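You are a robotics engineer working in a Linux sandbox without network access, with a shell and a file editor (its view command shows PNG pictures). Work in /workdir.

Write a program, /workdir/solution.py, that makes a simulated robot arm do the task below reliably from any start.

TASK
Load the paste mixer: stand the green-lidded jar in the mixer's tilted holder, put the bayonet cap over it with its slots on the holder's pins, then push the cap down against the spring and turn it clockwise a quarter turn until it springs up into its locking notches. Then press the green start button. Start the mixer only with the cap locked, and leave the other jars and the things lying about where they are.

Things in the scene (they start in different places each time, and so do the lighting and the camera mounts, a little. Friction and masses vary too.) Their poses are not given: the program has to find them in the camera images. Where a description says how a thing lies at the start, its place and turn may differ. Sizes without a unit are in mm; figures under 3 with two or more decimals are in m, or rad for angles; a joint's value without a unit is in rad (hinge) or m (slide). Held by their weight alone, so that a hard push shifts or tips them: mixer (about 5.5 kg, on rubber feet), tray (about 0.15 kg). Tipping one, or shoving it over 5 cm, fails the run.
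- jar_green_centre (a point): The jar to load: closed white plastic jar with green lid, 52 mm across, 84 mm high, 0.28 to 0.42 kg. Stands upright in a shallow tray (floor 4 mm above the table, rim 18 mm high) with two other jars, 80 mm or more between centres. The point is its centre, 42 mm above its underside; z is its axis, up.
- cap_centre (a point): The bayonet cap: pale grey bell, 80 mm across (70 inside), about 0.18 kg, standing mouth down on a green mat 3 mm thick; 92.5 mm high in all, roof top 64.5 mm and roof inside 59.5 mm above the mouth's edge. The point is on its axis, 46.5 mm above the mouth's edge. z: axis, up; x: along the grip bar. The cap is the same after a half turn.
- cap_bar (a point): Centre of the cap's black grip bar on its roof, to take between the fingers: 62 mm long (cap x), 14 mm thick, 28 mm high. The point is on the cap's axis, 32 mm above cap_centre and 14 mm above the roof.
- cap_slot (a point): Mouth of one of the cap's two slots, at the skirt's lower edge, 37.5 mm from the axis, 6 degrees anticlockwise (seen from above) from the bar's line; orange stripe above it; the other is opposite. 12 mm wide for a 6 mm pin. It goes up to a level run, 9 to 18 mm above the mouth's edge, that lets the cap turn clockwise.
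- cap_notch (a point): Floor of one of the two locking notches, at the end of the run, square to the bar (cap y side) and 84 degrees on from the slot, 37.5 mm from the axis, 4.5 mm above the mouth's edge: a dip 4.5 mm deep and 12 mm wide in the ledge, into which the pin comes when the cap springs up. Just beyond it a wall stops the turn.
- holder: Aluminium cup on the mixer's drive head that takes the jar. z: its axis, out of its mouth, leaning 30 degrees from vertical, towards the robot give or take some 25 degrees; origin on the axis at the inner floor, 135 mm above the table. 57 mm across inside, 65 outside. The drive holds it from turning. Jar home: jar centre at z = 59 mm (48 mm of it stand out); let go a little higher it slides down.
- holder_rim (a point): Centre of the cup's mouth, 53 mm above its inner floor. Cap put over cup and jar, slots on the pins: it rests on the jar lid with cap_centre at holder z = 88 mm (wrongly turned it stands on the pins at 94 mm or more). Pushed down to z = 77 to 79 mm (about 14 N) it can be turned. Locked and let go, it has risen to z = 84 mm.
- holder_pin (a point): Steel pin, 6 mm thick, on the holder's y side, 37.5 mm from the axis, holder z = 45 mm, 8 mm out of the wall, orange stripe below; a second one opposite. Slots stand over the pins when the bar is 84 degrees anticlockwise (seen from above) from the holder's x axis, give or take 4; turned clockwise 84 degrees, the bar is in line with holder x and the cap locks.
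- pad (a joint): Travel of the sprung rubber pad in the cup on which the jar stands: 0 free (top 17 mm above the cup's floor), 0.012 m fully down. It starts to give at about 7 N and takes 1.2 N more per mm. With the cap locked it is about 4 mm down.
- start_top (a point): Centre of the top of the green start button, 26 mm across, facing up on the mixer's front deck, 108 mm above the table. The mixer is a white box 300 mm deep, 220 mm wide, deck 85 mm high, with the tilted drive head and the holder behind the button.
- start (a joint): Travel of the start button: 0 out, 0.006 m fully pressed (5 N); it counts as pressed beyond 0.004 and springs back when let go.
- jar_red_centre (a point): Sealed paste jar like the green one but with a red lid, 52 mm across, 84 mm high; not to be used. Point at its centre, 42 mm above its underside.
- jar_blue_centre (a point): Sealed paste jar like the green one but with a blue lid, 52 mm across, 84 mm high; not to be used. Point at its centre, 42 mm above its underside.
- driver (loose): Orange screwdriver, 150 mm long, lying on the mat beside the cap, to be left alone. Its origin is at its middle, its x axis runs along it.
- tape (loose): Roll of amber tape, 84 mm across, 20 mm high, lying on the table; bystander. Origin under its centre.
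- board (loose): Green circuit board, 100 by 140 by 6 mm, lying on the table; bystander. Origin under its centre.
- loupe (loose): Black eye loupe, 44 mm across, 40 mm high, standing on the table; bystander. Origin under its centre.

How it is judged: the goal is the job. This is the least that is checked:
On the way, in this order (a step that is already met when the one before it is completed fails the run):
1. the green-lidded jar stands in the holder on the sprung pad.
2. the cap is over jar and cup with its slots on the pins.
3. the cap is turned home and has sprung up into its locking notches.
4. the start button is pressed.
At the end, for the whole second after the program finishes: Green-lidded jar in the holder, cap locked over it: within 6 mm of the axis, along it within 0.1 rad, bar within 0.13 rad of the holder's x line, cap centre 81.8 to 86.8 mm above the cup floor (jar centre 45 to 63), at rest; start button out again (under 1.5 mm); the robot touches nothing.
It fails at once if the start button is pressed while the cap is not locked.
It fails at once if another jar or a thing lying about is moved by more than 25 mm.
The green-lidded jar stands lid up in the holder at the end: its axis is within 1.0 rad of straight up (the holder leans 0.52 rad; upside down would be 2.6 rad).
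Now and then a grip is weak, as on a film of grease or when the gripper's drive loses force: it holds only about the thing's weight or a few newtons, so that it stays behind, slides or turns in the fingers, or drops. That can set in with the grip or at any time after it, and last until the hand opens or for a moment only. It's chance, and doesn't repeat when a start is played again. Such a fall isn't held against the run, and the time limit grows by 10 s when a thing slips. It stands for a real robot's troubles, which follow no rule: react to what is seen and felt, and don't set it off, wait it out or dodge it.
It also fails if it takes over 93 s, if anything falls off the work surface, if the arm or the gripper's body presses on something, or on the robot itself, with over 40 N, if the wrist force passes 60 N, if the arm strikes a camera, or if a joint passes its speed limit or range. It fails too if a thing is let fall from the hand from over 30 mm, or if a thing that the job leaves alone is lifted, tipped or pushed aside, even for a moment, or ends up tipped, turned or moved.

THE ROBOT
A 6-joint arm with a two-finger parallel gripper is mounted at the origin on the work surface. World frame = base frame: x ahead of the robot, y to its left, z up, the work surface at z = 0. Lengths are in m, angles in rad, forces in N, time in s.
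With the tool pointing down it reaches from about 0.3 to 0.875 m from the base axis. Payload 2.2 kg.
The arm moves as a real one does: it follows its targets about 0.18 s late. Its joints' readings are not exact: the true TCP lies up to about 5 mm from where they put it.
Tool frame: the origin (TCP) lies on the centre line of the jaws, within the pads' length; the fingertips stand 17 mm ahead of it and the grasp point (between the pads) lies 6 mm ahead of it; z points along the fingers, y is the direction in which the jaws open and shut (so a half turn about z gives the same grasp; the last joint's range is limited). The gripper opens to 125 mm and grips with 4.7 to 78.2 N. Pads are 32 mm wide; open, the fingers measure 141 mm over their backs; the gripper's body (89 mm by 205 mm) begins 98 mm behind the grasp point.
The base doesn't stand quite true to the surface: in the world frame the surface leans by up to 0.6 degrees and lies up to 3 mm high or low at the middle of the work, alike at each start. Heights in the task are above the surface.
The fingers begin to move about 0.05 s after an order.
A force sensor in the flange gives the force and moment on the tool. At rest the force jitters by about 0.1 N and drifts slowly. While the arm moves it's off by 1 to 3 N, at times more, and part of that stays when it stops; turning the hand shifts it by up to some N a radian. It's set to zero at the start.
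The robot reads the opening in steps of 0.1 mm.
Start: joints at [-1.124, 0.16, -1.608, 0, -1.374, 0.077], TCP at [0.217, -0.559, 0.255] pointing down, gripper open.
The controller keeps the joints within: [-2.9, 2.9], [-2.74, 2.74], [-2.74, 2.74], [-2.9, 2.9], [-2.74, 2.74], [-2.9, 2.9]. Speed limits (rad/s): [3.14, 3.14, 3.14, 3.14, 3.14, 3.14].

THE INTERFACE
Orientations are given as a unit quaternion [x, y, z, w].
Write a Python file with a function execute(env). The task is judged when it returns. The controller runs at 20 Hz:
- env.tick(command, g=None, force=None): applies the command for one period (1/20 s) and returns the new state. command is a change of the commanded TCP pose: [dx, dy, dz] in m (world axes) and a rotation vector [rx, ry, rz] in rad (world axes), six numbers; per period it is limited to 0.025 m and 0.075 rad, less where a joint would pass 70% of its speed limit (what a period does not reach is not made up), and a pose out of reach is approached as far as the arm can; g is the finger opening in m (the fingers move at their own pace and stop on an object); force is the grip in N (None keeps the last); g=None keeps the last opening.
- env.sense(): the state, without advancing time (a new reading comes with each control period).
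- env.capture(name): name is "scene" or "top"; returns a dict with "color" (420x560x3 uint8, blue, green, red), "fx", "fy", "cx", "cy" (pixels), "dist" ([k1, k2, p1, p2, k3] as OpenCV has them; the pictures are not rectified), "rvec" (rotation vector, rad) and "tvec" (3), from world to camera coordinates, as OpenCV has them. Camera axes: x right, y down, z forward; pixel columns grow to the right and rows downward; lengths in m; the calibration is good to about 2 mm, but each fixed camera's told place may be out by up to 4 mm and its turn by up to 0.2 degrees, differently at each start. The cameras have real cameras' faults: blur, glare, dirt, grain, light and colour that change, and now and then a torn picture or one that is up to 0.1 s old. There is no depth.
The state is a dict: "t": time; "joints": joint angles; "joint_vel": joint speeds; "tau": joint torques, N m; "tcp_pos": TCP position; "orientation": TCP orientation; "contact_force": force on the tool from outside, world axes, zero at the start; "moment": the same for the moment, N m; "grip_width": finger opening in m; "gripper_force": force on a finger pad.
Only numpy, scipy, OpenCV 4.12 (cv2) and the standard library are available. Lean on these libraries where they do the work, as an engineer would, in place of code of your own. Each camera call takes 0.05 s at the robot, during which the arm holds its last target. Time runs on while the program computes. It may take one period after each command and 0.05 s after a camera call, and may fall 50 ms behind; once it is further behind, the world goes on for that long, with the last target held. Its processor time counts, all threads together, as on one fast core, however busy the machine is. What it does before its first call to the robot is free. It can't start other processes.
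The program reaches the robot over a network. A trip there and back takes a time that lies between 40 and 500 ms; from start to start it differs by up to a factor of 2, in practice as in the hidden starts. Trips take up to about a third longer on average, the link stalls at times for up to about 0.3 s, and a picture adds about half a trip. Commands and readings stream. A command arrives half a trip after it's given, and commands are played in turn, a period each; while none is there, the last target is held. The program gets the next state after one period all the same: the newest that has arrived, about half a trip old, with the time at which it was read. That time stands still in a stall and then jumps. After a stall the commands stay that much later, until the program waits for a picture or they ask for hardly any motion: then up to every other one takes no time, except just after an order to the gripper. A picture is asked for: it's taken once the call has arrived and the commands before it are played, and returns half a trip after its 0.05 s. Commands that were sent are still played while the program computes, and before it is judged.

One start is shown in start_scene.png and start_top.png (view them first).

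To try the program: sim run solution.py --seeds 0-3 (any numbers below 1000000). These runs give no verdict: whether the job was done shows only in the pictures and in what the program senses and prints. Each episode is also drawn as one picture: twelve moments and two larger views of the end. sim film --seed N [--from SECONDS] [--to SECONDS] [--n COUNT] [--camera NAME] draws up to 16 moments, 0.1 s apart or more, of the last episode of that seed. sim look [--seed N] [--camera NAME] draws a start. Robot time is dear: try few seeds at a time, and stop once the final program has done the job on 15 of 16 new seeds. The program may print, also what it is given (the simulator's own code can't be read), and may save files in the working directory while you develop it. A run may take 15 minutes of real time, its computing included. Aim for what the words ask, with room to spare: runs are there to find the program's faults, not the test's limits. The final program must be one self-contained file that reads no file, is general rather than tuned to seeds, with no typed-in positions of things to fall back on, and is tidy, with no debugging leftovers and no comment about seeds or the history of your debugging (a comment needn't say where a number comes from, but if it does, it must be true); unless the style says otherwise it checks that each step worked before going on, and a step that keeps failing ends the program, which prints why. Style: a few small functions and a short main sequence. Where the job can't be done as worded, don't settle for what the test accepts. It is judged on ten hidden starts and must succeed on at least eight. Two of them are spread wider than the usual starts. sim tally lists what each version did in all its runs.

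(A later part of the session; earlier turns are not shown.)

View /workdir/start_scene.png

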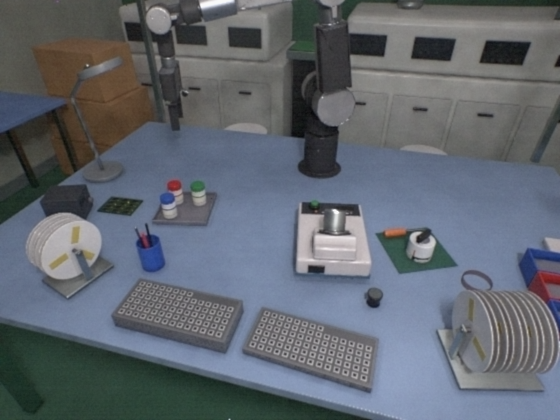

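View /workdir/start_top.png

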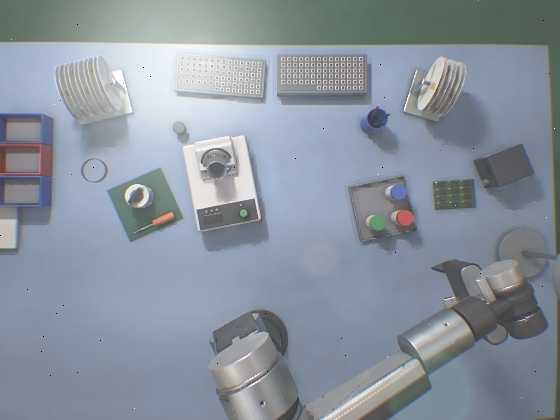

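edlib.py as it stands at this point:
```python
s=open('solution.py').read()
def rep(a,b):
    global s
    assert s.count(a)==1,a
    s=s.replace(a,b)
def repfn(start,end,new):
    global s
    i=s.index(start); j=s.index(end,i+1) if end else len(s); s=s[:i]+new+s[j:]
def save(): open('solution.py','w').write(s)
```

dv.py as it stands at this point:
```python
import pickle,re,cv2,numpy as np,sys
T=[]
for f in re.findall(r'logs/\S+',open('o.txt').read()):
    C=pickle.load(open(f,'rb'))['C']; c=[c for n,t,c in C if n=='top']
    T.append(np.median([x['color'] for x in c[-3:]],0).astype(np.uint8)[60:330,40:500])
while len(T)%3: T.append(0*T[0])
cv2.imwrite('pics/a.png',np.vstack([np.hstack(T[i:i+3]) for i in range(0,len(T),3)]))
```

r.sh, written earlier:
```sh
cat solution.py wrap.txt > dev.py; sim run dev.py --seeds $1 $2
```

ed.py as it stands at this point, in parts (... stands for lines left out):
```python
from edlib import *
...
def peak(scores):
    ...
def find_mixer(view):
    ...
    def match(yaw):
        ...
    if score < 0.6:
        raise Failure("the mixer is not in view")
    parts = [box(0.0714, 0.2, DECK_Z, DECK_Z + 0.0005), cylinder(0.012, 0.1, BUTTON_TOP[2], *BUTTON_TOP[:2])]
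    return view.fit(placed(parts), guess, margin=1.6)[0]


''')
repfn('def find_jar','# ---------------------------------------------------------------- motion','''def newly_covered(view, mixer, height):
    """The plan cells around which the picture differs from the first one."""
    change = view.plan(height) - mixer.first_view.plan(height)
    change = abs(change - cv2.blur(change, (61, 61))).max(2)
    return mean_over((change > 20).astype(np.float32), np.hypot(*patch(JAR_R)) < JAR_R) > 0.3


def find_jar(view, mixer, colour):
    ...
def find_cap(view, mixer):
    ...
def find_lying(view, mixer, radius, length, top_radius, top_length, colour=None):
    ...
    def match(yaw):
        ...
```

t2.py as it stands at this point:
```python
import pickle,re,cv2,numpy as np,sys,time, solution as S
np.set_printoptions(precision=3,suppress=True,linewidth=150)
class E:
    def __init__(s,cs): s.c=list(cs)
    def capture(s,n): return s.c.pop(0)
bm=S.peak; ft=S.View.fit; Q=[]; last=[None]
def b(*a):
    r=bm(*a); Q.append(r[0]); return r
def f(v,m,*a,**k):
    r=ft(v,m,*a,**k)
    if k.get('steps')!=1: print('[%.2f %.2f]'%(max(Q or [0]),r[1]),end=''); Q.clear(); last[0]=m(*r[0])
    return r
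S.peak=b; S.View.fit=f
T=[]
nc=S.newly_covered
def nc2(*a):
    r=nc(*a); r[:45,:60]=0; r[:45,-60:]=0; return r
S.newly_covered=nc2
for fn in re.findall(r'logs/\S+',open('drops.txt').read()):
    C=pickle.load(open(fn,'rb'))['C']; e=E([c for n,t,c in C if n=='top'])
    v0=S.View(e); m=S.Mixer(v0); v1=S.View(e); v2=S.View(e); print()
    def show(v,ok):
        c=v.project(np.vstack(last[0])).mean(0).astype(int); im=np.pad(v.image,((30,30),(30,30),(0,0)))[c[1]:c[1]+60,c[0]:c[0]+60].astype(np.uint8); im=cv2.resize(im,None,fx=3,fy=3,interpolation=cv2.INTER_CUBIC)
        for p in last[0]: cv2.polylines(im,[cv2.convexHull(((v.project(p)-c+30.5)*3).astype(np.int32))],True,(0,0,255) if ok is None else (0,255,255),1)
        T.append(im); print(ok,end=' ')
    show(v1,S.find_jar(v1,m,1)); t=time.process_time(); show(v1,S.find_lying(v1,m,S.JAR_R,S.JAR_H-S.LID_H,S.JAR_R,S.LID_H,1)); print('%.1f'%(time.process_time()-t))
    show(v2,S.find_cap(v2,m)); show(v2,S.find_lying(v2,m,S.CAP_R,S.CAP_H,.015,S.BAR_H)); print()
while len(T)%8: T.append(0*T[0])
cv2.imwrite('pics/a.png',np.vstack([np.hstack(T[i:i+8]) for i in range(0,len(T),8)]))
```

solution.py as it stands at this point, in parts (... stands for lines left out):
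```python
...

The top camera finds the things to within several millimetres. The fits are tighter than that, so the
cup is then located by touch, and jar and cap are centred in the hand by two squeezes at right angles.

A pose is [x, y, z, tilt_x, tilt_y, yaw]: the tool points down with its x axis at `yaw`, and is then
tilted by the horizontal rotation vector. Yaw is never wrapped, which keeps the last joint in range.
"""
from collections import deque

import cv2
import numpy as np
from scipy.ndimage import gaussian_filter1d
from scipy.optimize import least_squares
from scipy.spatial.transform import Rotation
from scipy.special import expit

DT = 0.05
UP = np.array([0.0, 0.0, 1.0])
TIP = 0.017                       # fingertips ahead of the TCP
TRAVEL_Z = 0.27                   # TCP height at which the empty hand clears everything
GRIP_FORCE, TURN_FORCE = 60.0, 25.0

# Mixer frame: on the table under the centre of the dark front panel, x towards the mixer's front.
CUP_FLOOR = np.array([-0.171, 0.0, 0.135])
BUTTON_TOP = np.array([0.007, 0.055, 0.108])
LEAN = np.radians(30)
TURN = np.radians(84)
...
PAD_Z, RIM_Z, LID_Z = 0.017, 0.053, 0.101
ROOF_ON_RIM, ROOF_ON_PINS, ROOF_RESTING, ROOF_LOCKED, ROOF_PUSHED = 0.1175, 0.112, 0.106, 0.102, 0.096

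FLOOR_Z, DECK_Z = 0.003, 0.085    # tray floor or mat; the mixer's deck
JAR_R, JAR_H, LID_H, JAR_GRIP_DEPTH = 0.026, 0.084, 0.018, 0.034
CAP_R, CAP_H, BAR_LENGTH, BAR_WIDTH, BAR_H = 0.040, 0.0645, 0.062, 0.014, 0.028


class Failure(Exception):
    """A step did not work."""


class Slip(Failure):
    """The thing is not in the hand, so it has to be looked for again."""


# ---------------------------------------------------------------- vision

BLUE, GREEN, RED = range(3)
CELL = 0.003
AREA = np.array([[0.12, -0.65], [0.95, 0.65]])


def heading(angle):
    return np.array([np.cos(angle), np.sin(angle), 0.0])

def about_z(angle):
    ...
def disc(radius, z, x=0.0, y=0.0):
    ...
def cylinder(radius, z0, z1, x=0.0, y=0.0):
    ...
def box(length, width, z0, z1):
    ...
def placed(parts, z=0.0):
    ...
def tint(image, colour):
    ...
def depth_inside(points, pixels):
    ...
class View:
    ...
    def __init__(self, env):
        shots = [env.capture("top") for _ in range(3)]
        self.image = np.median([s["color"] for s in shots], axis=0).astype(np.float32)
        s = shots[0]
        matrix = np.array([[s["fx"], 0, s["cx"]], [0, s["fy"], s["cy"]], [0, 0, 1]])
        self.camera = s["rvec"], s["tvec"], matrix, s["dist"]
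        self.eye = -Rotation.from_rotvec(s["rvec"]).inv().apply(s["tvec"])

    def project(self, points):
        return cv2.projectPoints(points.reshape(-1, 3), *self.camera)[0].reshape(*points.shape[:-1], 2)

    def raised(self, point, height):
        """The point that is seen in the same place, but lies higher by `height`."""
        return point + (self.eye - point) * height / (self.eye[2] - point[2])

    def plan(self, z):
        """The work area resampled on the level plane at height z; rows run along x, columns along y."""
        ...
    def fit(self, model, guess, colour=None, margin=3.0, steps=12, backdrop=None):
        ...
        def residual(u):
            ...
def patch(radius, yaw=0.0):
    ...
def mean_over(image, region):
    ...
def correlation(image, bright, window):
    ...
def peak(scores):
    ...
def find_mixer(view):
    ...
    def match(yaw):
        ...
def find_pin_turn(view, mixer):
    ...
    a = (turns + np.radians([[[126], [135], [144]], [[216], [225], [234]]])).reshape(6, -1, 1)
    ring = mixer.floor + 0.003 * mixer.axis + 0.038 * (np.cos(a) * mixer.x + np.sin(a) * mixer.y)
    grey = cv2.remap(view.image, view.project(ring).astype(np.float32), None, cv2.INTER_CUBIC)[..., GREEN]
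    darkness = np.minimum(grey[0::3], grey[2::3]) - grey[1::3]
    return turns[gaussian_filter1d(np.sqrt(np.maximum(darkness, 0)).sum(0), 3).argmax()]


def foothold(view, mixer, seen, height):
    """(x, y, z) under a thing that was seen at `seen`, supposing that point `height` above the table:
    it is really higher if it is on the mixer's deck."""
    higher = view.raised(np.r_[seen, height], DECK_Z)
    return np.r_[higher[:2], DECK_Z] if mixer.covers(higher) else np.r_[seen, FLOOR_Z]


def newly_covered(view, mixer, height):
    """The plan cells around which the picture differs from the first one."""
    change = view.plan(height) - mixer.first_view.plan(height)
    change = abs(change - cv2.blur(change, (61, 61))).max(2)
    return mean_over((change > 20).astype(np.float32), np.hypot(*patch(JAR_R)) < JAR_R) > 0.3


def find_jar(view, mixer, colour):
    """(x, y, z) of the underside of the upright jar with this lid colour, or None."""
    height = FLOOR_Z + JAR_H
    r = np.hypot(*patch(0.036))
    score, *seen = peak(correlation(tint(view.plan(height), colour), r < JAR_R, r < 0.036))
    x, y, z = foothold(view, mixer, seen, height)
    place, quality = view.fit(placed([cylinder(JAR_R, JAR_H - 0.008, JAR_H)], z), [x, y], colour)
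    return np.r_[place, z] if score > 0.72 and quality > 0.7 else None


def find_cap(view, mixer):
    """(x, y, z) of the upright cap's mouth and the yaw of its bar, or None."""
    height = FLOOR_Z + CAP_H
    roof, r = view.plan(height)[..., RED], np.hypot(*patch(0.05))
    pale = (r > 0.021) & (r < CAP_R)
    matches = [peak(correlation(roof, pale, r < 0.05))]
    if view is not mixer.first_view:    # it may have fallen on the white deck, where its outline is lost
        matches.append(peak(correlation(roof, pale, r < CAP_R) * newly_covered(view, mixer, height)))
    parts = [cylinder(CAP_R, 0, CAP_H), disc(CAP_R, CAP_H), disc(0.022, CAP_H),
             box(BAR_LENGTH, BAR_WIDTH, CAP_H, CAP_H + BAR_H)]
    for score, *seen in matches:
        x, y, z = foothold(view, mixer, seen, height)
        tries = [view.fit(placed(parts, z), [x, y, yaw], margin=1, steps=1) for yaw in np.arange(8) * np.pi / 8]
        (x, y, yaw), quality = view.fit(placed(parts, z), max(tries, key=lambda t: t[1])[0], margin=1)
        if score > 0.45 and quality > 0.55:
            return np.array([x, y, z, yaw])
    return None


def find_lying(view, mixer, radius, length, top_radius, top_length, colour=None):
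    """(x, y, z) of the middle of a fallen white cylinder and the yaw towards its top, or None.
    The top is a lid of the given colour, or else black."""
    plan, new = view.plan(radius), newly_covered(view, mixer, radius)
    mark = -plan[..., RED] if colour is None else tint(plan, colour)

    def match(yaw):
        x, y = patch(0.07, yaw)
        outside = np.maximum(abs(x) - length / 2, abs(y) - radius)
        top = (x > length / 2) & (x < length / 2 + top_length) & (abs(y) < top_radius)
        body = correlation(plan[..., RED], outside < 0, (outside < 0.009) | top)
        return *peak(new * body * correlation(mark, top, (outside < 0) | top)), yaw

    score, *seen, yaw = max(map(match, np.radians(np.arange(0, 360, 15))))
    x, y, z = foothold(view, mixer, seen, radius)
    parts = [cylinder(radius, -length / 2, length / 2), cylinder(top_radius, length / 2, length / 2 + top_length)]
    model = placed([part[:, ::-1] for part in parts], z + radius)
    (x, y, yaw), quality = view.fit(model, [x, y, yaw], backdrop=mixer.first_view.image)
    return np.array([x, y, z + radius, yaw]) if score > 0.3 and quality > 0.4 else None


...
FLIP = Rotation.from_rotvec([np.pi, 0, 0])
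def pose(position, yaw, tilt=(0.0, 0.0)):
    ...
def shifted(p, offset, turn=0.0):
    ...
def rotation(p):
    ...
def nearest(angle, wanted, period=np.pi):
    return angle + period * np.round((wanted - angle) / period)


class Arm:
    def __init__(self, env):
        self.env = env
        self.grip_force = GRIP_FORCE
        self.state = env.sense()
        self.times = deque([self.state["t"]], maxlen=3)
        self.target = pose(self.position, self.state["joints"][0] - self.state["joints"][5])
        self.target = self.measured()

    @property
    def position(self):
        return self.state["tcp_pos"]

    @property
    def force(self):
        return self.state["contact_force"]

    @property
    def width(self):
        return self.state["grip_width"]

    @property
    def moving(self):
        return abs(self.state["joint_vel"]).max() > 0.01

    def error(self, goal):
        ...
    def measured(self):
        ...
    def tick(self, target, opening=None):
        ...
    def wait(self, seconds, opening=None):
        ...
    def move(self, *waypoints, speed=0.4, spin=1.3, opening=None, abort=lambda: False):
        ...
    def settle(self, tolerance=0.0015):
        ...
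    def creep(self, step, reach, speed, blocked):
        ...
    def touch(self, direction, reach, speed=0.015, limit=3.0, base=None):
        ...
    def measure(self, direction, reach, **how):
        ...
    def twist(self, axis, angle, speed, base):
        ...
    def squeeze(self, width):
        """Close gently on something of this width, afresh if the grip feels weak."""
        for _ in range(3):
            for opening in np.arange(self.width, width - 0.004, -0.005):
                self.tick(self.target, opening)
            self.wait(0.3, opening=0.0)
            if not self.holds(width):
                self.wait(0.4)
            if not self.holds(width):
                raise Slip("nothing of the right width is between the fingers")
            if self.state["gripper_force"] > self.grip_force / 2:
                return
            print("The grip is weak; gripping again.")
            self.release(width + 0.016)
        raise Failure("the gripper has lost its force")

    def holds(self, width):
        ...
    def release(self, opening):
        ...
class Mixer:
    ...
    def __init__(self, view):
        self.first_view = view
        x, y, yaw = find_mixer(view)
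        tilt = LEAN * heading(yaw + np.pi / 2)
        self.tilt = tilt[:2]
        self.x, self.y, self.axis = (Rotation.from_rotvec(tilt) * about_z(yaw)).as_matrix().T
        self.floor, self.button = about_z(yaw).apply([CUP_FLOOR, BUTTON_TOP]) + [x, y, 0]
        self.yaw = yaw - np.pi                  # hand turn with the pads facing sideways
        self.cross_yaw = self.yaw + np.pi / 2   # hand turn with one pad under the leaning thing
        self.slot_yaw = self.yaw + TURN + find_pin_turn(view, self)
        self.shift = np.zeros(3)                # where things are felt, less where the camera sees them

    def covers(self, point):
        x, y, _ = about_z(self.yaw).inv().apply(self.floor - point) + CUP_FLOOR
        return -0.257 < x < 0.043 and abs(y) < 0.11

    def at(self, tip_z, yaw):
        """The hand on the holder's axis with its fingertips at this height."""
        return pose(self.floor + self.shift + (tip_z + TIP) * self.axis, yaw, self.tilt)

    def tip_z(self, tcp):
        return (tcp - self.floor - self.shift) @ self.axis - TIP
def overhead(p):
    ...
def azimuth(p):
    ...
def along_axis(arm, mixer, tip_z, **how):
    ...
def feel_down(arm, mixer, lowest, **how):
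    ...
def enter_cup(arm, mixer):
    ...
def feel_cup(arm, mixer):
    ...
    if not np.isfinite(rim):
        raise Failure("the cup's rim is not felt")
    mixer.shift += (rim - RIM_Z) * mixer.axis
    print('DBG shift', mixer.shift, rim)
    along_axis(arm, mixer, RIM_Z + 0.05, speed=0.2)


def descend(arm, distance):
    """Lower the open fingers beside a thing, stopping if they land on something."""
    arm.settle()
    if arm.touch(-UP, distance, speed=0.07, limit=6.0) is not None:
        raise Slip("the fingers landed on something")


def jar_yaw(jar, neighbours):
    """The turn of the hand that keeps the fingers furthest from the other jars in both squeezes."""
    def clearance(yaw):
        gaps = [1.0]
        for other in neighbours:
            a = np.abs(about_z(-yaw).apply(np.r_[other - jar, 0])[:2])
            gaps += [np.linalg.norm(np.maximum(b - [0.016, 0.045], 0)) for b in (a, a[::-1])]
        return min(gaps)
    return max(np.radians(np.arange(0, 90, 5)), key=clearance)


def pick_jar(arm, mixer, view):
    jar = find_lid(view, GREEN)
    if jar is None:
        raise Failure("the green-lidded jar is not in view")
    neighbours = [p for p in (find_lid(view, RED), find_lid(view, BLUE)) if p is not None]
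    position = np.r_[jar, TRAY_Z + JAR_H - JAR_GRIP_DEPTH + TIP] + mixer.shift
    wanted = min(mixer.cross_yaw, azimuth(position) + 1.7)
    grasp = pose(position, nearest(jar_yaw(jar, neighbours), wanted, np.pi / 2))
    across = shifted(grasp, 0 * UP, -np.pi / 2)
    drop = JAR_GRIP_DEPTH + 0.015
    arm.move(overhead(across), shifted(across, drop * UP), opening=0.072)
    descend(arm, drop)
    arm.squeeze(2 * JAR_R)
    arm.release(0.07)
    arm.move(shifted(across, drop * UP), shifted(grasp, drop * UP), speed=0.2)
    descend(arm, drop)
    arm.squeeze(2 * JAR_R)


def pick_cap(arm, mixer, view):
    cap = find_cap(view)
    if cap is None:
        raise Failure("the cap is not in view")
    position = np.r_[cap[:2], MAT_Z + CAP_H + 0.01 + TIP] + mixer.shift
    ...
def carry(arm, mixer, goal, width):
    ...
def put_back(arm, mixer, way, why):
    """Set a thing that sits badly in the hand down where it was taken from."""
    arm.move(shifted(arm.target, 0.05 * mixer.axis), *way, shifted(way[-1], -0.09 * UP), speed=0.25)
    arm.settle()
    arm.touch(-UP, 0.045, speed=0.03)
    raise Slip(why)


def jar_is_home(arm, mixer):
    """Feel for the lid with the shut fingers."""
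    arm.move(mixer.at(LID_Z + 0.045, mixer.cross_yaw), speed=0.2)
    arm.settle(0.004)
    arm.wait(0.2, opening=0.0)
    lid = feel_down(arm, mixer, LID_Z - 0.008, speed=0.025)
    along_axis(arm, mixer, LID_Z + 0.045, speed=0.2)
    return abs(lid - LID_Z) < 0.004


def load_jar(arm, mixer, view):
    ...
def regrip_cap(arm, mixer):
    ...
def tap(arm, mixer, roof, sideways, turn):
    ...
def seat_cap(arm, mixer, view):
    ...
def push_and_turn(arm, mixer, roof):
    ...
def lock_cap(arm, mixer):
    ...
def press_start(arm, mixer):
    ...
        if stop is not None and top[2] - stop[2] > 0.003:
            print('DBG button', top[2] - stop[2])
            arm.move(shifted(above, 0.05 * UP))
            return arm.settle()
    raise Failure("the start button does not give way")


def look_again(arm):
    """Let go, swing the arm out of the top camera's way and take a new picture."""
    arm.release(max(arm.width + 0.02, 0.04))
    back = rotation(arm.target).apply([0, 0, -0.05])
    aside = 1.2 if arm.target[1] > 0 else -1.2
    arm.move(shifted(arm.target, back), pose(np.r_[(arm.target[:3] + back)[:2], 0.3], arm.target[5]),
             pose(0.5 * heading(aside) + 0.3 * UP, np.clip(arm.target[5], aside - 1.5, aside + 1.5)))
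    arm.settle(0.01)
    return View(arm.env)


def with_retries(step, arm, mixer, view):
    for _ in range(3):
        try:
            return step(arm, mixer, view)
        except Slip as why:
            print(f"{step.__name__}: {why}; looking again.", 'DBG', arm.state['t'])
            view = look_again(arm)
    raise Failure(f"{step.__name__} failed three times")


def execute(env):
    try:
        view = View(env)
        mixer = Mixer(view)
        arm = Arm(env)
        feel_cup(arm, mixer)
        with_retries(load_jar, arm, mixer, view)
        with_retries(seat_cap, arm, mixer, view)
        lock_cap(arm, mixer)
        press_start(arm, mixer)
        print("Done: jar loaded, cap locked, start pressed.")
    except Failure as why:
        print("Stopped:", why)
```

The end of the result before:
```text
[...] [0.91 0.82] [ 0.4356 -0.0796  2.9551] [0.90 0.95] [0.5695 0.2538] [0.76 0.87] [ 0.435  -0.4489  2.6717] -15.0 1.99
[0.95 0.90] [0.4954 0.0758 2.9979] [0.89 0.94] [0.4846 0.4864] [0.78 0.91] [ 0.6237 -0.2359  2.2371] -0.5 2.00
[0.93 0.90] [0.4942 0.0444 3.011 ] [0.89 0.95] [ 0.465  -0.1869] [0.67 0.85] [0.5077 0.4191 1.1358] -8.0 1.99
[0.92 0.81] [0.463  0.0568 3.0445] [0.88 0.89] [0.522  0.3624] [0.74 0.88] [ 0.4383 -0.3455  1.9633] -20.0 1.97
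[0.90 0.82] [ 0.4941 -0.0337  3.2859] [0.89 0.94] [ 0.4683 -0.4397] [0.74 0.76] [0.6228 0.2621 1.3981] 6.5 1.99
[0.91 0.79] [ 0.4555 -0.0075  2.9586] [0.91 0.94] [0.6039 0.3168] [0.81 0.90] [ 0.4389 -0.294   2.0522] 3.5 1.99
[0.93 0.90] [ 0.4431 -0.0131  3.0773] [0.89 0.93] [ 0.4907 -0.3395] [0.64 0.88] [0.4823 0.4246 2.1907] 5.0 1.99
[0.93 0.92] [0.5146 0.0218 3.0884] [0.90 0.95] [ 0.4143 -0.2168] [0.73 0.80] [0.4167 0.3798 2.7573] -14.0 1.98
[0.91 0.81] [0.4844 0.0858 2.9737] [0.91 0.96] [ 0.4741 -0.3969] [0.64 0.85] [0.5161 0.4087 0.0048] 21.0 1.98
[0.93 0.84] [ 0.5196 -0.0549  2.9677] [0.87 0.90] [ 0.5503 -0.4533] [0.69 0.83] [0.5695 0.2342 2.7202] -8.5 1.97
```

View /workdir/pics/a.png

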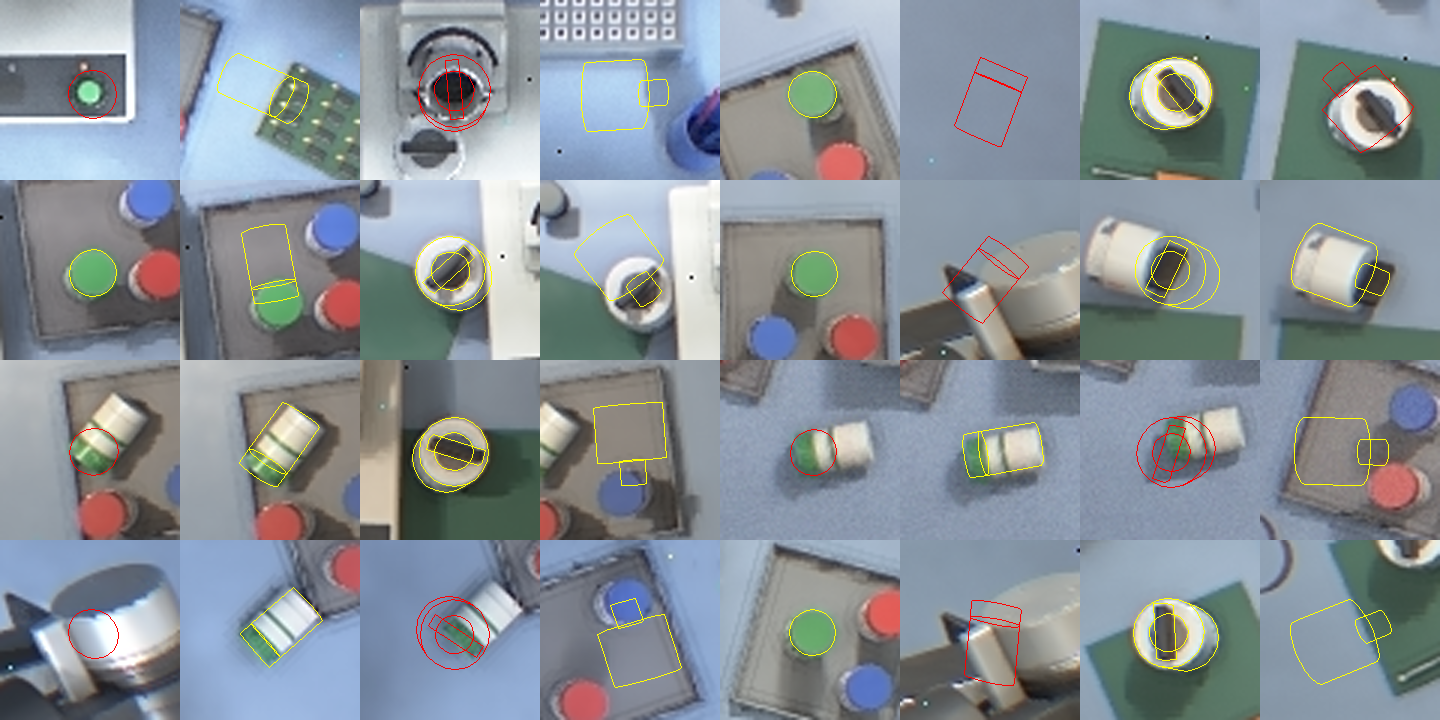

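```bash
cd /workdir; cat > ed.py <<'E'
from edlib import *
repfn('def foothold','# ---------------------------------------------------------------- motion','''def find_jar(view, colour):
    """(x, y) of the upright jar with this lid colour, or None."""
    r = np.hypot(*patch(0.036))
    score, *guess = peak(correlation(tint(view.plan(FLOOR_Z + JAR_H), colour), r < JAR_R, r < 0.036))
    place, quality = view.fit(placed([cylinder(JAR_R, JAR_H - 0.008, JAR_H)], FLOOR_Z), guess, colour)
    return place if score > 0.7 and quality > 0.7 else None


def find_cap(view):
    """(x, y, yaw of the bar) of the upright cap, or None."""
    r = np.hypot(*patch(0.05))
    score, x, y = peak(correlation(view.plan(FLOOR_Z + CAP_H)[..., RED], (r > 0.021) & (r < CAP_R), r < 0.05))
    model = placed([cylinder(CAP_R, 0, CAP_H), disc(CAP_R, CAP_H), disc(0.022, CAP_H),
                    box(BAR_LENGTH, BAR_WIDTH, CAP_H, CAP_H + BAR_H)], FLOOR_Z)
    tries = [view.fit(model, [x, y, yaw], margin=1, steps=1) for yaw in np.arange(8) * np.pi / 8]
    place, quality = view.fit(model, max(tries, key=lambda t: t[1])[0], margin=1)
    return place if score > 0.47 and quality > 0.55 else None


def find_lying(view, before, shape):
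    """(x, y, yaw towards its top) of the middle of a white body that lies where it didn't before, or None."""
    radius, length, top_radius, top_length, colour = shape
    plan = view.plan(radius)
    brighter = plan[..., RED] - before.plan(radius)[..., RED]
    mark = -plan[..., RED] if colour is None else tint(plan, colour)

    def match(yaw):
        x, y = patch(0.069, yaw)
        outside = np.maximum(abs(x) - length / 2, abs(y) - radius)
        top = (x > length / 2) & (x < length / 2 + top_length) & (abs(y) < top_radius)
        body = correlation(brighter, outside < 0, (outside < 0.009) | top)
        return *peak(body * correlation(mark, top, (outside < 0) | top)), yaw

    score, *guess = max(map(match, np.radians(np.arange(0, 360, 20))))
    parts = [cylinder(radius, -length / 2, length / 2), cylinder(top_radius, length / 2, length / 2 + top_length)]
    model = placed([part[:, ::-1] for part in parts], FLOOR_Z + radius)
    place, quality = view.fit(model, guess, backdrop=before.image)
    return place if score > 0.45 and quality > 0.45 else None


def find_free_spot(view, side):
    """The plainest patch of table beside the robot, on its left (1) or right (-1)."""
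    plan = view.plan(0.0)[..., RED]
    clutter = cv2.blur(abs(cv2.Laplacian(cv2.blur(plan, (3, 3)), -1)), (45, 45))
    spots = [radius * heading(side * angle) for radius in (0.42, 0.48) for angle in (0.9, 1.0, 1.1)]
    return min(spots, key=lambda p: clutter[tuple(((p[:2] - AREA[0]) / CELL).astype(int))])


''')
repfn('    def raised','    def plan','')
rep('''        self.eye = -Rotation.from_rotvec(s["rvec"]).inv().apply(s["tvec"])
''','')
rep('''

class Failure''','''BLUE, GREEN, RED = range(3)

# A white cylinder with a top on it, whose colour is None if it is black.
Shape = namedtuple("Shape", "radius length top_radius top_length colour")
JAR = Shape(JAR_R, JAR_H - LID_H, JAR_R, LID_H, GREEN)
CAP = Shape(CAP_R, CAP_H, 0.015, BAR_H, None)


class Failure''')
rep('''BLUE, GREEN, RED = range(3)
CELL''','CELL')
rep('import deque','import deque, namedtuple')
save()
E
python3 ed.py
python3 - <<'E'
s=open('/workdir/t2.py').read()
s=s.replace(s[s.index('nc=S'):s.index('for fn in')],'')
s=s.replace('find_jar(v1,m,1)','find_jar(v1,1)').replace('v1,m,S.JAR_R,S.JAR_H-S.LID_H,S.JAR_R,S.LID_H,1','v1,v0,S.JAR').replace('find_cap(v2,m)','find_cap(v2)').replace('v2,m,S.CAP_R,S.CAP_H,.015,S.BAR_H','v2,v0,S.CAP')
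open('/workdir/t2.py','w').write(s)
E
OMP_NUM_THREADS=1 OPENBLAS_NUM_THREADS=1 python3 t2.py
cat > k.py <<'E'
import numpy as np, solution as S, fk
from scipy.optimize import least_squares
P=np.load('fk.npy')
def ik(p,q):
    Rg=S.rotation(p)
    for _ in range(6):
        Q=np.vstack([q,q+1e-5*np.eye(6)]); a,A,_w=fk.fk(Q,P)
        e=np.c_[a-p[:3],(A*Rg.inv()).as_rotvec()]; J=(e[1:]-e[0]).T/1e-5
        q=q-np.linalg.solve(J.T@J+1e-6*np.eye(6),J.T@e[0])
        if abs(e[0]).max()<1e-4: break
    return q,abs(e[0]).max()
def run(pts,q,speed=.25,spin=1.):
    Q=[];
    for a,b in zip(pts,pts[1:]):
        n=int(max(np.linalg.norm((b-a)[:3])/speed,np.linalg.norm((b-a)[3:])/spin)/.1)+1
        for i in range(1,n+1): q,e=ik(a+(b-a)*i/n,q); Q.append(np.r_[q,e])
    return np.array(Q)
if __name__=='__main__':
  np.set_printoptions(precision=2,suppress=True,linewidth=150)
  for pos in ([.35,.2],[.45,-.4],[.65,.35],[.33,-.25]):
    res=[]
    for yaw in np.radians(np.arange(0,360,30)):
        side=np.sign(pos[1]); park=S.pose(.45*S.heading(side*1.57)+.3*S.UP,side*1.2)
        q=ik(park,np.array([side*1.57,0,-1.9,0,-1.2,0.3]))[0]
        g,d=S.righting_poses(np.r_[pos,yaw],.029,.45*S.heading(side*1.0))
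        up=lambda p,h:S.shifted(p,h*S.UP)
        Q=run([park,S.overhead(g),g,up(g,.13),up(d,.13),d,up(d,.15),S.pose(np.r_[d[:2],.3],d[5]),park],q)
        res.append(np.r_[abs(Q[:,:6]).max(0),abs(Q[:,4]).min(),abs(np.diff(Q[:,:6],axis=0)).max()/.1,Q[:,6].max()])
    res=np.array(res); print(pos,'maxq',res[:,:6].max(0),'min q5',res[:,6].min().round(2),'speed',res[:,7],res[:,8].max().round(3))
E
cat > ed.py <<'E'
from edlib import *
rep('def jar_yaw(','''def righting_poses(place, height, spot):
    """Hand poses to take a lying thing and to stand it on the spot. The hand leans a little towards the
    thing's top at first, and ends a quarter turn further, leaning away round the robot."""
    away = azimuth(spot) + np.sign(spot[1]) * np.pi / 2
    yaw = nearest(place[2], azimuth(place) - np.sign(spot[1]) * 0.3)
    end_yaw = nearest(away + np.pi + yaw - place[2], azimuth(spot), 2 * np.pi)
    take = pose(np.r_[place[:2], height], yaw, 0.44 * heading(place[2] + np.pi / 2)[:2])
    return take, pose(spot + 0.045 * UP, end_yaw, (np.pi / 2 - 0.44) * heading(away + np.pi / 2)[:2])


def jar_yaw(''')
save()
E
python3 ed.py; python3 k.py
```

```text
[0.94 0.89]
[0.44 0.26]None [-0.00 0.63]None 3.6
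[0.38 0.72]None [0.56 0.86][ 0.807 -0.299  4.785] 
[0.91 0.74]
[0.91 0.95][0.613 0.271] [0.00 0.52]None 3.8
[0.75 0.88][ 0.555 -0.389  0.649] [0.35 0.65]None 
[0.90 0.83]
[0.90 0.95][ 0.573 -0.201] [0.48 0.66][ 0.632 -0.195  3.335] 3.6
[0.53 0.61][0.595 0.17  2.291] [0.45 0.90]None 
[0.90 0.79]
[0.90 0.95][ 0.503 -0.225] [0.00 0.34]None 3.6
[0.35 0.71]None [0.59 0.71][0.619 0.453 4.348] 
[0.93 0.86]
[0.54 0.35]None [0.62 0.66][0.433 0.314 2.494] 3.6
[0.77 0.92][ 0.657 -0.236  1.299] [0.59 0.79][0.44  0.205 3.223] 
[0.88 0.84]
[0.57 0.38]None [0.66 0.62][0.401 0.196 1.768] 3.5
[0.41 0.48]None [0.57 0.52][0.146 0.647 4.338] 
[0.95 0.89]
[-0.00 1.00]None [0.63 0.68][ 0.345 -0.22   2.294] 3.5
[0.43 0.69]None [0.49 0.77][0.24  0.601 3.188] 
[0.90 0.85]
[0.89 0.93][ 0.571 -0.209] [-0.00 0.20]None 3.6
[0.64 0.80][0.569 0.425 0.08 ] [0.49 0.56][0.147 0.617 3.917] 
[0.35, 0.2] maxq [1.7  0.86 2.74 0.77 1.77 2.75] min q5 0.5 speed [1.57 1.57 1.46 1.42 1.4  1.4  1.4  1.4  1.4  1.4  1.5  1.61] 0.0
[0.45, -0.4] maxq [1.6  0.77 2.25 0.86 1.88 2.59] min q5 0.41 speed [1.35 1.28 1.19 1.4  1.4  1.4  1.4  1.4  1.4  1.34 1.37 1.43] 0.0
[0.65, 0.35] maxq [1.7  1.15 2.18 0.87 2.17 2.75] min q5 0.44 speed [2.23 2.33 1.63 1.49 1.4  1.4  1.4  1.4  1.4  1.4  1.35 1.74] 0.0
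[0.33, -0.25] maxq [1.6  0.81 2.7  0.86 1.77 2.59] min q5 0.48 speed [1.47 1.5  1.39 1.4  1.4  1.4  1.4  1.4  1.4  1.36 1.4  1.49] 0.0
```

```bash
cd /workdir; cat > ed.py <<'E'
from edlib import *
repfn('    plan = view.plan(radius)\n','    score, *guess = max(map(match, np.radians(np.arange(0, 360','''    now, then = view.plan(radius), before.plan(radius)
    brighter = (now - then)[..., RED]
    mark = (then - now).min(2) if colour is None else tint(now, colour)

    def match(yaw):
        x, y = patch(0.069, yaw)
        off_body = np.maximum(abs(x) - length / 2, abs(y) - radius)
        off_top = np.maximum(abs(x - (length + top_length) / 2) - top_length / 2, abs(y) - top_radius)
        body = correlation(brighter, off_body < 0, off_body < 0.009)
        top = correlation(mark, off_top < 0, (off_top < 0.009) & ((off_body >= 0) | (colour is not None)))
        return *peak(body * top), yaw

''')
save()
E
python3 ed.py; OMP_NUM_THREADS=1 OPENBLAS_NUM_THREADS=1 python3 t2.py
```

```text
[0.94 0.89]
[0.44 0.26]None [0.09 0.75]None 3.6
[0.38 0.72]None [0.32 0.68]None 
[0.91 0.74]
[0.91 0.95][0.613 0.271] [0.00 0.52]None 3.6
[0.75 0.88][ 0.555 -0.389  0.649] [0.16 0.62]None 
[0.90 0.83]
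[0.90 0.95][ 0.573 -0.201] [0.25 0.66]None 3.6
[0.53 0.61][0.595 0.17  2.291] [0.22 0.94]None 
[0.90 0.79]
[0.90 0.95][ 0.503 -0.225] [0.00 0.34]None 3.7
[0.35 0.71]None [0.37 0.67]None 
[0.93 0.86]
[0.54 0.35]None [0.58 0.66][0.433 0.314 2.494] 3.7
[0.77 0.92][ 0.657 -0.236  1.299] [0.26 0.40]None 
[0.88 0.84]
[0.57 0.38]None [0.58 0.63][0.402 0.196 1.724] 3.6
[0.41 0.48]None [0.33 0.75]None 
[0.95 0.89]
[-0.00 1.00]None [0.55 0.68][ 0.345 -0.22   2.294] 3.7
[0.43 0.69]None [0.27 0.39]None 
[0.90 0.85]
[0.89 0.93][ 0.571 -0.209] [0.00 0.20]None 3.7
[0.64 0.80][0.569 0.425 0.08 ] [0.33 0.25]None
```

```bash
cd /workdir; cat > ed.py <<'E'
from edlib import *
repfn('        top = correlation(mark','        return *peak(body','''        core = (off_top < 0) & (abs(y) < top_radius / 2)    # a bar may lie flat or on edge
        top = correlation(mark, core, core | ((off_top > 0) & (off_top < 0.009) & (off_body > 0)))
''')
rep("CAP = Shape(CAP_R, CAP_H, 0.015,","CAP = Shape(CAP_R, CAP_H, BAR_LENGTH / 2,")
save()
E
python3 ed.py; OMP_NUM_THREADS=1 OPENBLAS_NUM_THREADS=1 python3 t2.py
```

```text
[0.94 0.89]
[0.44 0.26]None [0.26 0.79]None 3.7
[0.38 0.72]None [0.34 0.63]None 
[0.91 0.74]
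[0.91 0.95][0.613 0.271] [-0.00 0.52]None 3.7
[0.75 0.88][ 0.555 -0.389  0.649] [0.21 0.58]None 
[0.90 0.83]
[0.90 0.95][ 0.573 -0.201] [0.29 0.66]None 3.7
[0.53 0.61][0.595 0.17  2.291] [0.26 0.95]None 
[0.90 0.79]
[0.90 0.95][ 0.503 -0.225] [0.00 0.34]None 3.7
[0.35 0.71]None [0.48 0.76][0.617 0.45  4.286] 
[0.93 0.86]
[0.54 0.35]None [0.61 0.66][0.433 0.314 2.494] 3.6
[0.77 0.92][ 0.657 -0.236  1.299] [0.34 0.46]None 
[0.88 0.84]
[0.57 0.38]None [0.65 0.62][0.401 0.196 1.769] 3.7
[0.41 0.48]None [0.33 0.80]None 
[0.95 0.89]
[-0.00 1.00]None [0.70 0.67][ 0.345 -0.22   2.289] 3.7
[0.43 0.69]None [0.33 0.40]None 
[0.90 0.85]
[0.89 0.93][ 0.571 -0.209] [0.00 0.20]None 3.7
[0.64 0.80][0.569 0.425 0.08 ] [0.28 0.20]None
```

```bash
cd /workdir; cat > ed.py <<'E'
from edlib import *
rep("score > 0.45 and quality > 0.45","score > 0.4 and quality > 0.45")
rep('''def find_jar(view, colour):
    """(x, y) of the upright jar with this lid colour, or None."""
    r = np.hypot(*patch(0.036))
    score, *guess = peak(correlation(tint(view.plan(FLOOR_Z + JAR_H), colour), r < JAR_R, r < 0.036))
''','''def find_jar(view, mixer, colour):
    """(x, y) of the upright jar with this lid colour, or None."""
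    lids, r = tint(view.plan(FLOOR_Z + JAR_H), colour), np.hypot(*patch(0.036))
    score, *guess = peak(correlation(lids, r < JAR_R, r < 0.036) * mixer.beside)
''')
rep('''def find_cap(view):
    """(x, y, yaw of the bar) of the upright cap, or None."""
    r = np.hypot(*patch(0.05))
    score, x, y = peak(correlation(view.plan(FLOOR_Z + CAP_H)[..., RED], (r > 0.021) & (r < CAP_R), r < 0.05))
''','''def find_cap(view, mixer):
    """(x, y, yaw of the bar) of the upright cap, or None."""
    roofs, r = view.plan(FLOOR_Z + CAP_H)[..., RED], np.hypot(*patch(0.05))
    score, x, y = peak(correlation(roofs, (r > 0.021) & (r < CAP_R), r < 0.05) * mixer.beside)
''')
rep("def find_lying(view, before, shape):","def find_lying(view, mixer, shape):")
rep("before.plan(radius)","mixer.first_view.plan(radius)")
rep("backdrop=before.image","backdrop=mixer.first_view.image")
rep("peak(body * top)","peak(body * top * mixer.beside)")
repfn('    def covers','    def at(self','')
rep('''        self.shift = np.zeros(3)                # where things are felt, less where the camera sees them
''','''        self.shift = np.zeros(3)                # where things are felt, less where the camera sees them
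        cells = np.moveaxis(np.indices(view.plan(0.0).shape[:2]), 0, -1) * CELL + AREA[0]
        local = (cells - [x, y]) @ about_z(yaw).as_matrix()[:2, :2]
        self.beside = (abs(local - [-0.107, 0]) > [0.15, 0.11]).any(2)    # plan cells off the mixer's body
''')
rep('''    @property
    def moving''','''    @property
    def weak(self):
        return self.state["gripper_force"] < self.grip_force / 2

    @property
    def moving''')
rep('''if self.state["gripper_force"] > self.grip_force / 2:''','if not self.weak:')
repfn('def descend','def righting_poses','''def descend(arm, distance):
    """Lower the open fingers beside a thing. If they land on something near the end, that is low enough."""
    arm.settle(0.002)
    goal = arm.target[2] - distance
    contact = arm.touch(-UP, distance, speed=0.07, limit=6.0)
    if contact is not None:
        if contact[2] > goal + 0.01:
            raise Slip("the fingers landed on something")
        arm.move(shifted(arm.target, 0.002 * UP))


def lift_and_move(arm, width, *waypoints, **how):
    """Lift the held thing and carry it on. If the grip weakens during the lift, set it down and grip again."""
    grasp, base = arm.target, arm.force

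    def trouble():
        return not arm.holds(width) or (arm.weak and np.linalg.norm((arm.target - grasp)[:2]) < 0.003)

    for _ in range(3):
        if arm.move(shifted(grasp, LIFT * UP), *waypoints, speed=0.25, abort=trouble, **how):
            arm.settle()
            if arm.holds(width):
                return
        elif arm.holds(width):
            print("The grip weakened in the lift; setting down and gripping again.")
            arm.touch(-UP, arm.target[2] - grasp[2], speed=0.05, limit=6.0, base=base)
            arm.wait(0.2)
        if not arm.holds(width):
            break
        arm.release(width + 0.016)
        arm.move(grasp, speed=0.05)
        arm.settle()
        arm.squeeze(width)
    raise Slip("it slipped from the fingers")


''')
repfn('def jar_yaw','def jar_is_home','''def stand_up(arm, mixer, view, shape):
    """Stand a fallen jar or cap on a free spot. Always ends in a Slip, since it must then be found anew."""
    place = find_lying(view, mixer, shape)
    if place is None:
        raise Slip("it is neither standing nor lying on its side on the table")
    spot = find_free_spot(view, 1 if place[1] > 0 else -1)
    take, put = (shifted(p, mixer.shift) for p in righting_poses(place, FLOOR_Z + shape.radius, spot))
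    width = 2 * shape.radius
    arm.move(overhead(take), shifted(take, width * UP), spin=1.0, opening=width + 0.026)
    descend(arm, width)
    arm.squeeze(width)
    lift_and_move(arm, width, shifted(put, 0.11 * UP), put, spin=0.9)
    arm.touch(-UP, 0.035, speed=0.025, limit=4.0)
    raise Slip("it had fallen over and has been stood up")


def jar_yaw(jar, neighbours):
    """The turn of the hand that keeps the fingers furthest from the other jars in both squeezes."""
    def clearance(yaw):
        gaps = [1.0]
        for other in neighbours:
            a = np.abs(about_z(-yaw).apply(np.r_[other - jar, 0])[:2])
            gaps += [np.linalg.norm(np.maximum(b - [0.016, 0.045], 0)) for b in (a, a[::-1])]
        return min(gaps)
    return max(np.radians(np.arange(0, 90, 5)), key=clearance)


def pick_jar(arm, mixer, view):
    jar = find_jar(view, mixer, GREEN)
    if jar is None:
        stand_up(arm, mixer, view, JAR)
    neighbours = [p for p in (find_jar(view, mixer, RED), find_jar(view, mixer, BLUE)) if p is not None]
    position = np.r_[jar, FLOOR_Z + JAR_H - JAR_GRIP_DEPTH + TIP] + mixer.shift
    wanted = min(mixer.cross_yaw, azimuth(position) + 1.7)
    grasp = pose(position, nearest(jar_yaw(jar, neighbours), wanted, np.pi / 2))
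    across = shifted(grasp, 0 * UP, -np.pi / 2)
    drop = JAR_GRIP_DEPTH + 0.015
    arm.move(overhead(across), shifted(across, drop * UP), opening=0.072)
    descend(arm, drop)
    arm.squeeze(2 * JAR_R)
    arm.release(0.07)
    arm.move(shifted(across, drop * UP), shifted(grasp, drop * UP), speed=0.2)
    descend(arm, drop)
    arm.squeeze(2 * JAR_R)


def pick_cap(arm, mixer, view):
    cap = find_cap(view, mixer)
    if cap is None:
        stand_up(arm, mixer, view, CAP)
    position = np.r_[cap[:2], FLOOR_Z + CAP_H + 0.011 + TIP] + mixer.shift
    across = pose(position, nearest(cap[2], min(mixer.slot_yaw, azimuth(position) + 1.0)) - np.pi / 2)
    arm.move(overhead(across), shifted(across, 0.03 * UP), opening=0.09)
    descend(arm, 0.03)
    arm.squeeze(BAR_LENGTH)
    arm.release(0.085)
    arm.move(shifted(arm.target, 0 * UP, np.pi / 2))
    arm.wait(0.2, opening=0.03)
    if arm.touch(-UP, 0.032) is None:
        raise Slip("the cap's roof is not felt")
    arm.move(shifted(arm.target, 0.0005 * UP))
    arm.squeeze(BAR_WIDTH)


def carry(arm, mixer, goal, width):
    """Bring the held thing to the holder's axis from the side. Returns the way back."""
    beside = shifted(goal, 0.09 * np.sign((arm.target[:3] - goal[:3]) @ mixer.y) * mixer.y)
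    way_back = [beside, shifted(arm.target, LIFT * UP)]
    lift_and_move(arm, width, beside, goal)
    return way_back


def put_back(arm, mixer, way_back, why):
    """Set a thing that sits badly in the hand down where it was taken from."""
    low = shifted(way_back[-1], (0.04 - LIFT) * UP)
    arm.move(shifted(arm.target, 0.03 * mixer.axis), *way_back, low, speed=0.25)
    arm.settle()
    arm.touch(-UP, 0.045, speed=0.03)
    raise Slip(why)


''')
rep("GRIP_FORCE, TURN","LIFT = 0.13                       # takes a held thing over the jars\nGRIP_FORCE, TURN")
rep("pose(spot + 0.045 * UP,","pose(spot + 0.052 * UP,")
repfn('def look_again','def execute','''def look_again(arm):
    """Let go, swing the arm out of the top camera's way and take a new picture."""
    arm.release(np.clip(arm.width + 0.025, 0.04, 0.12))
    back = shifted(arm.target, rotation(arm.target).apply([0, 0, -0.07]))
    aside = np.pi / 2 if back[1] > 0 else -np.pi / 2
    arm.move(back, overhead(back), pose(0.45 * heading(aside) + TRAVEL_Z * UP, np.clip(back[5], aside - 2, aside + 2)))
    arm.settle(0.03)
    return View(arm.env)


def with_retries(step, arm, mixer, view):
    """Run a step, looking again whenever the thing is lost. Returns the newest view."""
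    for retries in (3, 2, 1, 0):
        try:
            step(arm, mixer, view)
            return view
        except Slip as why:
            if not retries:
                raise Failure(f"{step.__name__} keeps failing: {why}")
            print(f"{step.__name__}: {why}; looking again.", 'DBG', arm.state['t'])
            view = look_again(arm)


''')
rep("        with_retries(load_jar","        view = with_retries(load_jar")
save()
E
python3 ed.py
cat > hook3.txt <<'E'
import random as _r
_st={'n':0}
def _hook(s,names,g):
    if 'carry' in names and WHICH in names and not _st.get('done'):
        _st['n']+=1; k=_st.setdefault('k',_r.randint(*RANGE))
        if k<=_st['n']: 
            if _st['n']==k: print('drop tick',k)
            return .056 if WHICH=='load_jar' else .02
    elif _st['n']: _st['done']=1
    return g
E
(cat solution.py wrap.txt hook3.txt; echo "WHICH='load_jar';RANGE=(20,34)") > dev.py; sim run dev.py --seeds 25-28 | grep -v drawn | tee o.txt
(cat solution.py wrap.txt hook3.txt; echo "WHICH='seat_cap';RANGE=(24,34)") > dev.py; sim run dev.py --seeds 29-32 | grep -v drawn | tee -a o.txt; python3 dv.py
```

View /workdir/pics/a.png

```text
seed 25: ran (89.45 s, 3.73 s of it while the program computed)
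  peaks (forces smoothed over 0.04 s; joint_speed as a share of its limit): {'wrist_N': 23.43, 'joint_speed': 0.48}
  printed:
    DBG shift [ 0.0037838  -0.00508811 -0.00067879] 0.0503955808445614
    drop tick 21
    load_jar: it slipped from the fingers; looking again. DBG 24.1083
    load_jar: it had fallen over and has been stood up; looking again. DBG 40.2167
    DBG underside 0.017874889085291445
    DBG roof 0.10614114812873345
    DBG roof 0.10614114812873345
    DBG turned 88.57022004892603 0.09611234886666645
    DBG locked 0.10222067819865889
    DBG button 0.005990310308662705
    Done: jar loaded, cap locked, start pressed.
    logs/220281_1895.pkl
seed 26: ran (89.8 s, 3.48 s of it while the program computed)
  peaks (forces smoothed over 0.04 s; joint_speed as a share of its limit): {'wrist_N': 23.72, 'joint_speed': 0.7}
  printed:
    DBG shift [ 0.00312885 -0.00429353 -0.00037473] 0.05129373493199535
    drop tick 31
    load_jar: it slipped from the fingers; looking again. DBG 25.125
    The grip weakened in the lift; setting down and gripping again.
    load_jar: it had fallen over and has been stood up; looking again. DBG 42.0083
    DBG underside 0.02149021953653417
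    DBG roof 0.10606770250904587
    DBG roof 0.10606770250904587
    DBG turned 88.55087400102772 0.096072382275317
    DBG locked 0.10223121004972116
    DBG button 0.005728583294804815
    Done: jar loaded, cap locked, start pressed.
    logs/220281_1896.pkl
seed 27: ran (38.35 s, 8.53 s of it while the program computed)
  peaks (forces smoothed over 0.04 s; joint_speed as a share of its limit): {'wrist_N': 28.3, 'joint_speed': 0.41}
  printed:
    DBG shift [-4.02639520e-03  9.24997059e-05 -5.86218253e-04] 0.054503684878175
    drop tick 25
    load_jar: it slipped from the fingers; looking again. DBG 24.3417
    load_jar: it is neither standing nor lying on its side on the table; looking again. DBG 27.2417
    load_jar: it is neither standing nor lying on its side on the table; looking again. DBG 30.575
    Stopped: load_jar keeps failing: it is neither standing nor lying on its side on the table
    logs/220218_1899.pkl
seed 28: ran (91.0 s, 3.71 s of it while the program computed)
  peaks (forces smoothed over 0.04 s; joint_speed as a share of its limit): {'wrist_N': 26.08, 'joint_speed': 0.5}
  printed:
    DBG shift [ 0.00144676 -0.00794235 -0.00101058] 0.050689343970825404
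    drop tick 33
    load_jar: it slipped from the fingers; looking again. DBG 25.1333
    load_jar: it had fallen over and has been stood up; looking again. DBG 43.725
    DBG underside 0.016946307777198077
    DBG roof 0.10637189562486787
    DBG roof 0.10637189562486787
    DBG turned 89.17875092933922 0.0961177490375632
    DBG locked 0.10234208030025822
    DBG button 0.004431940085286426
    Done: jar loaded, cap locked, start pressed.
    logs/220285_1900.pkl
4 run
seed 29: ran (89.53 s, 3.72 s of it while the program computed)
  peaks (forces smoothed over 0.04 s; joint_speed as a share of its limit): {'wrist_N': 28.99, 'joint_speed': 0.63}
  printed:
    DBG shift [-0.00107118 -0.00469355 -0.0010415 ] 0.05241430227727005
    DBG underside 0.01379464916166942
    drop tick 29
    seat_cap: it slipped from the fingers; looking again. DBG 41.9833
    seat_cap: it had fallen over and has been stood up; looking again. DBG 56.9667
    DBG roof 0.10613833858768881
    DBG roof 0.10613833858768881
    DBG turned 89.14342207058655 0.09597752977034542
    DBG locked 0.10242820902476756
    DBG button 0.005803317523338819
    Done: jar loaded, cap locked, start pressed.
    logs/220406_6109.pkl
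seed 30: ran (73.35 s, 8.66 s of it while the program computed)
  peaks (forces smoothed over 0.04 s; joint_speed as a share of its limit): {'wrist_N': 45.14, 'joint_speed': 0.55}
  printed:
    DBG shift [ 0.0015858  -0.005024   -0.00122116] 0.05124581808455145
    DBG underside 0.014502029593413901
    drop tick 34
    seat_cap: it slipped from the fingers; looking again. DBG 40.5167
    seat_cap: the fingers landed on something; looking again. DBG 50.8667
    seat_cap: the fingers landed on something; looking again. DBG 61.15
    Stopped: seat_cap keeps failing: the fingers landed on something
    logs/220390_6108.pkl
seed 31: ran (72.97 s, 1.44 s of it while the program computed)
  peaks (forces smoothed over 0.04 s; joint_speed as a share of its limit): {'wrist_N': 26.7, 'joint_speed': 0.53}
  printed:
    DBG shift [-0.00788746 -0.0055918  -0.00082663] 0.05619007248749355
    DBG underside 0.0171225510516307
    drop tick 30
    seat_cap: it slipped from the fingers; looking again. DBG 40.2
    DBG roof 0.10592818283723858
    DBG roof 0.10592818283723858
    DBG turned 88.44613619094612 0.096409247797062
    DBG locked 0.1022798340748869
    DBG button 0.005455091301926784
    Done: jar loaded, cap locked, start pressed.
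    logs/220387_6110.pkl
seed 32: ran (24.71 s, 1.26 s of it while the program computed)
  peaks (forces smoothed over 0.04 s; joint_speed as a share of its limit): {'wrist_N': 27.22, 'joint_speed': 0.49}
  printed:
    DBG shift [ 0.00114421 -0.0102146  -0.00076545] 0.051406966356400685
    The grip is weak; gripping again.
    The grip is weak; gripping again.
    The grip is weak; gripping again.
    Stopped: the gripper has lost its force
    logs/220321_6112.pkl
4 run
```

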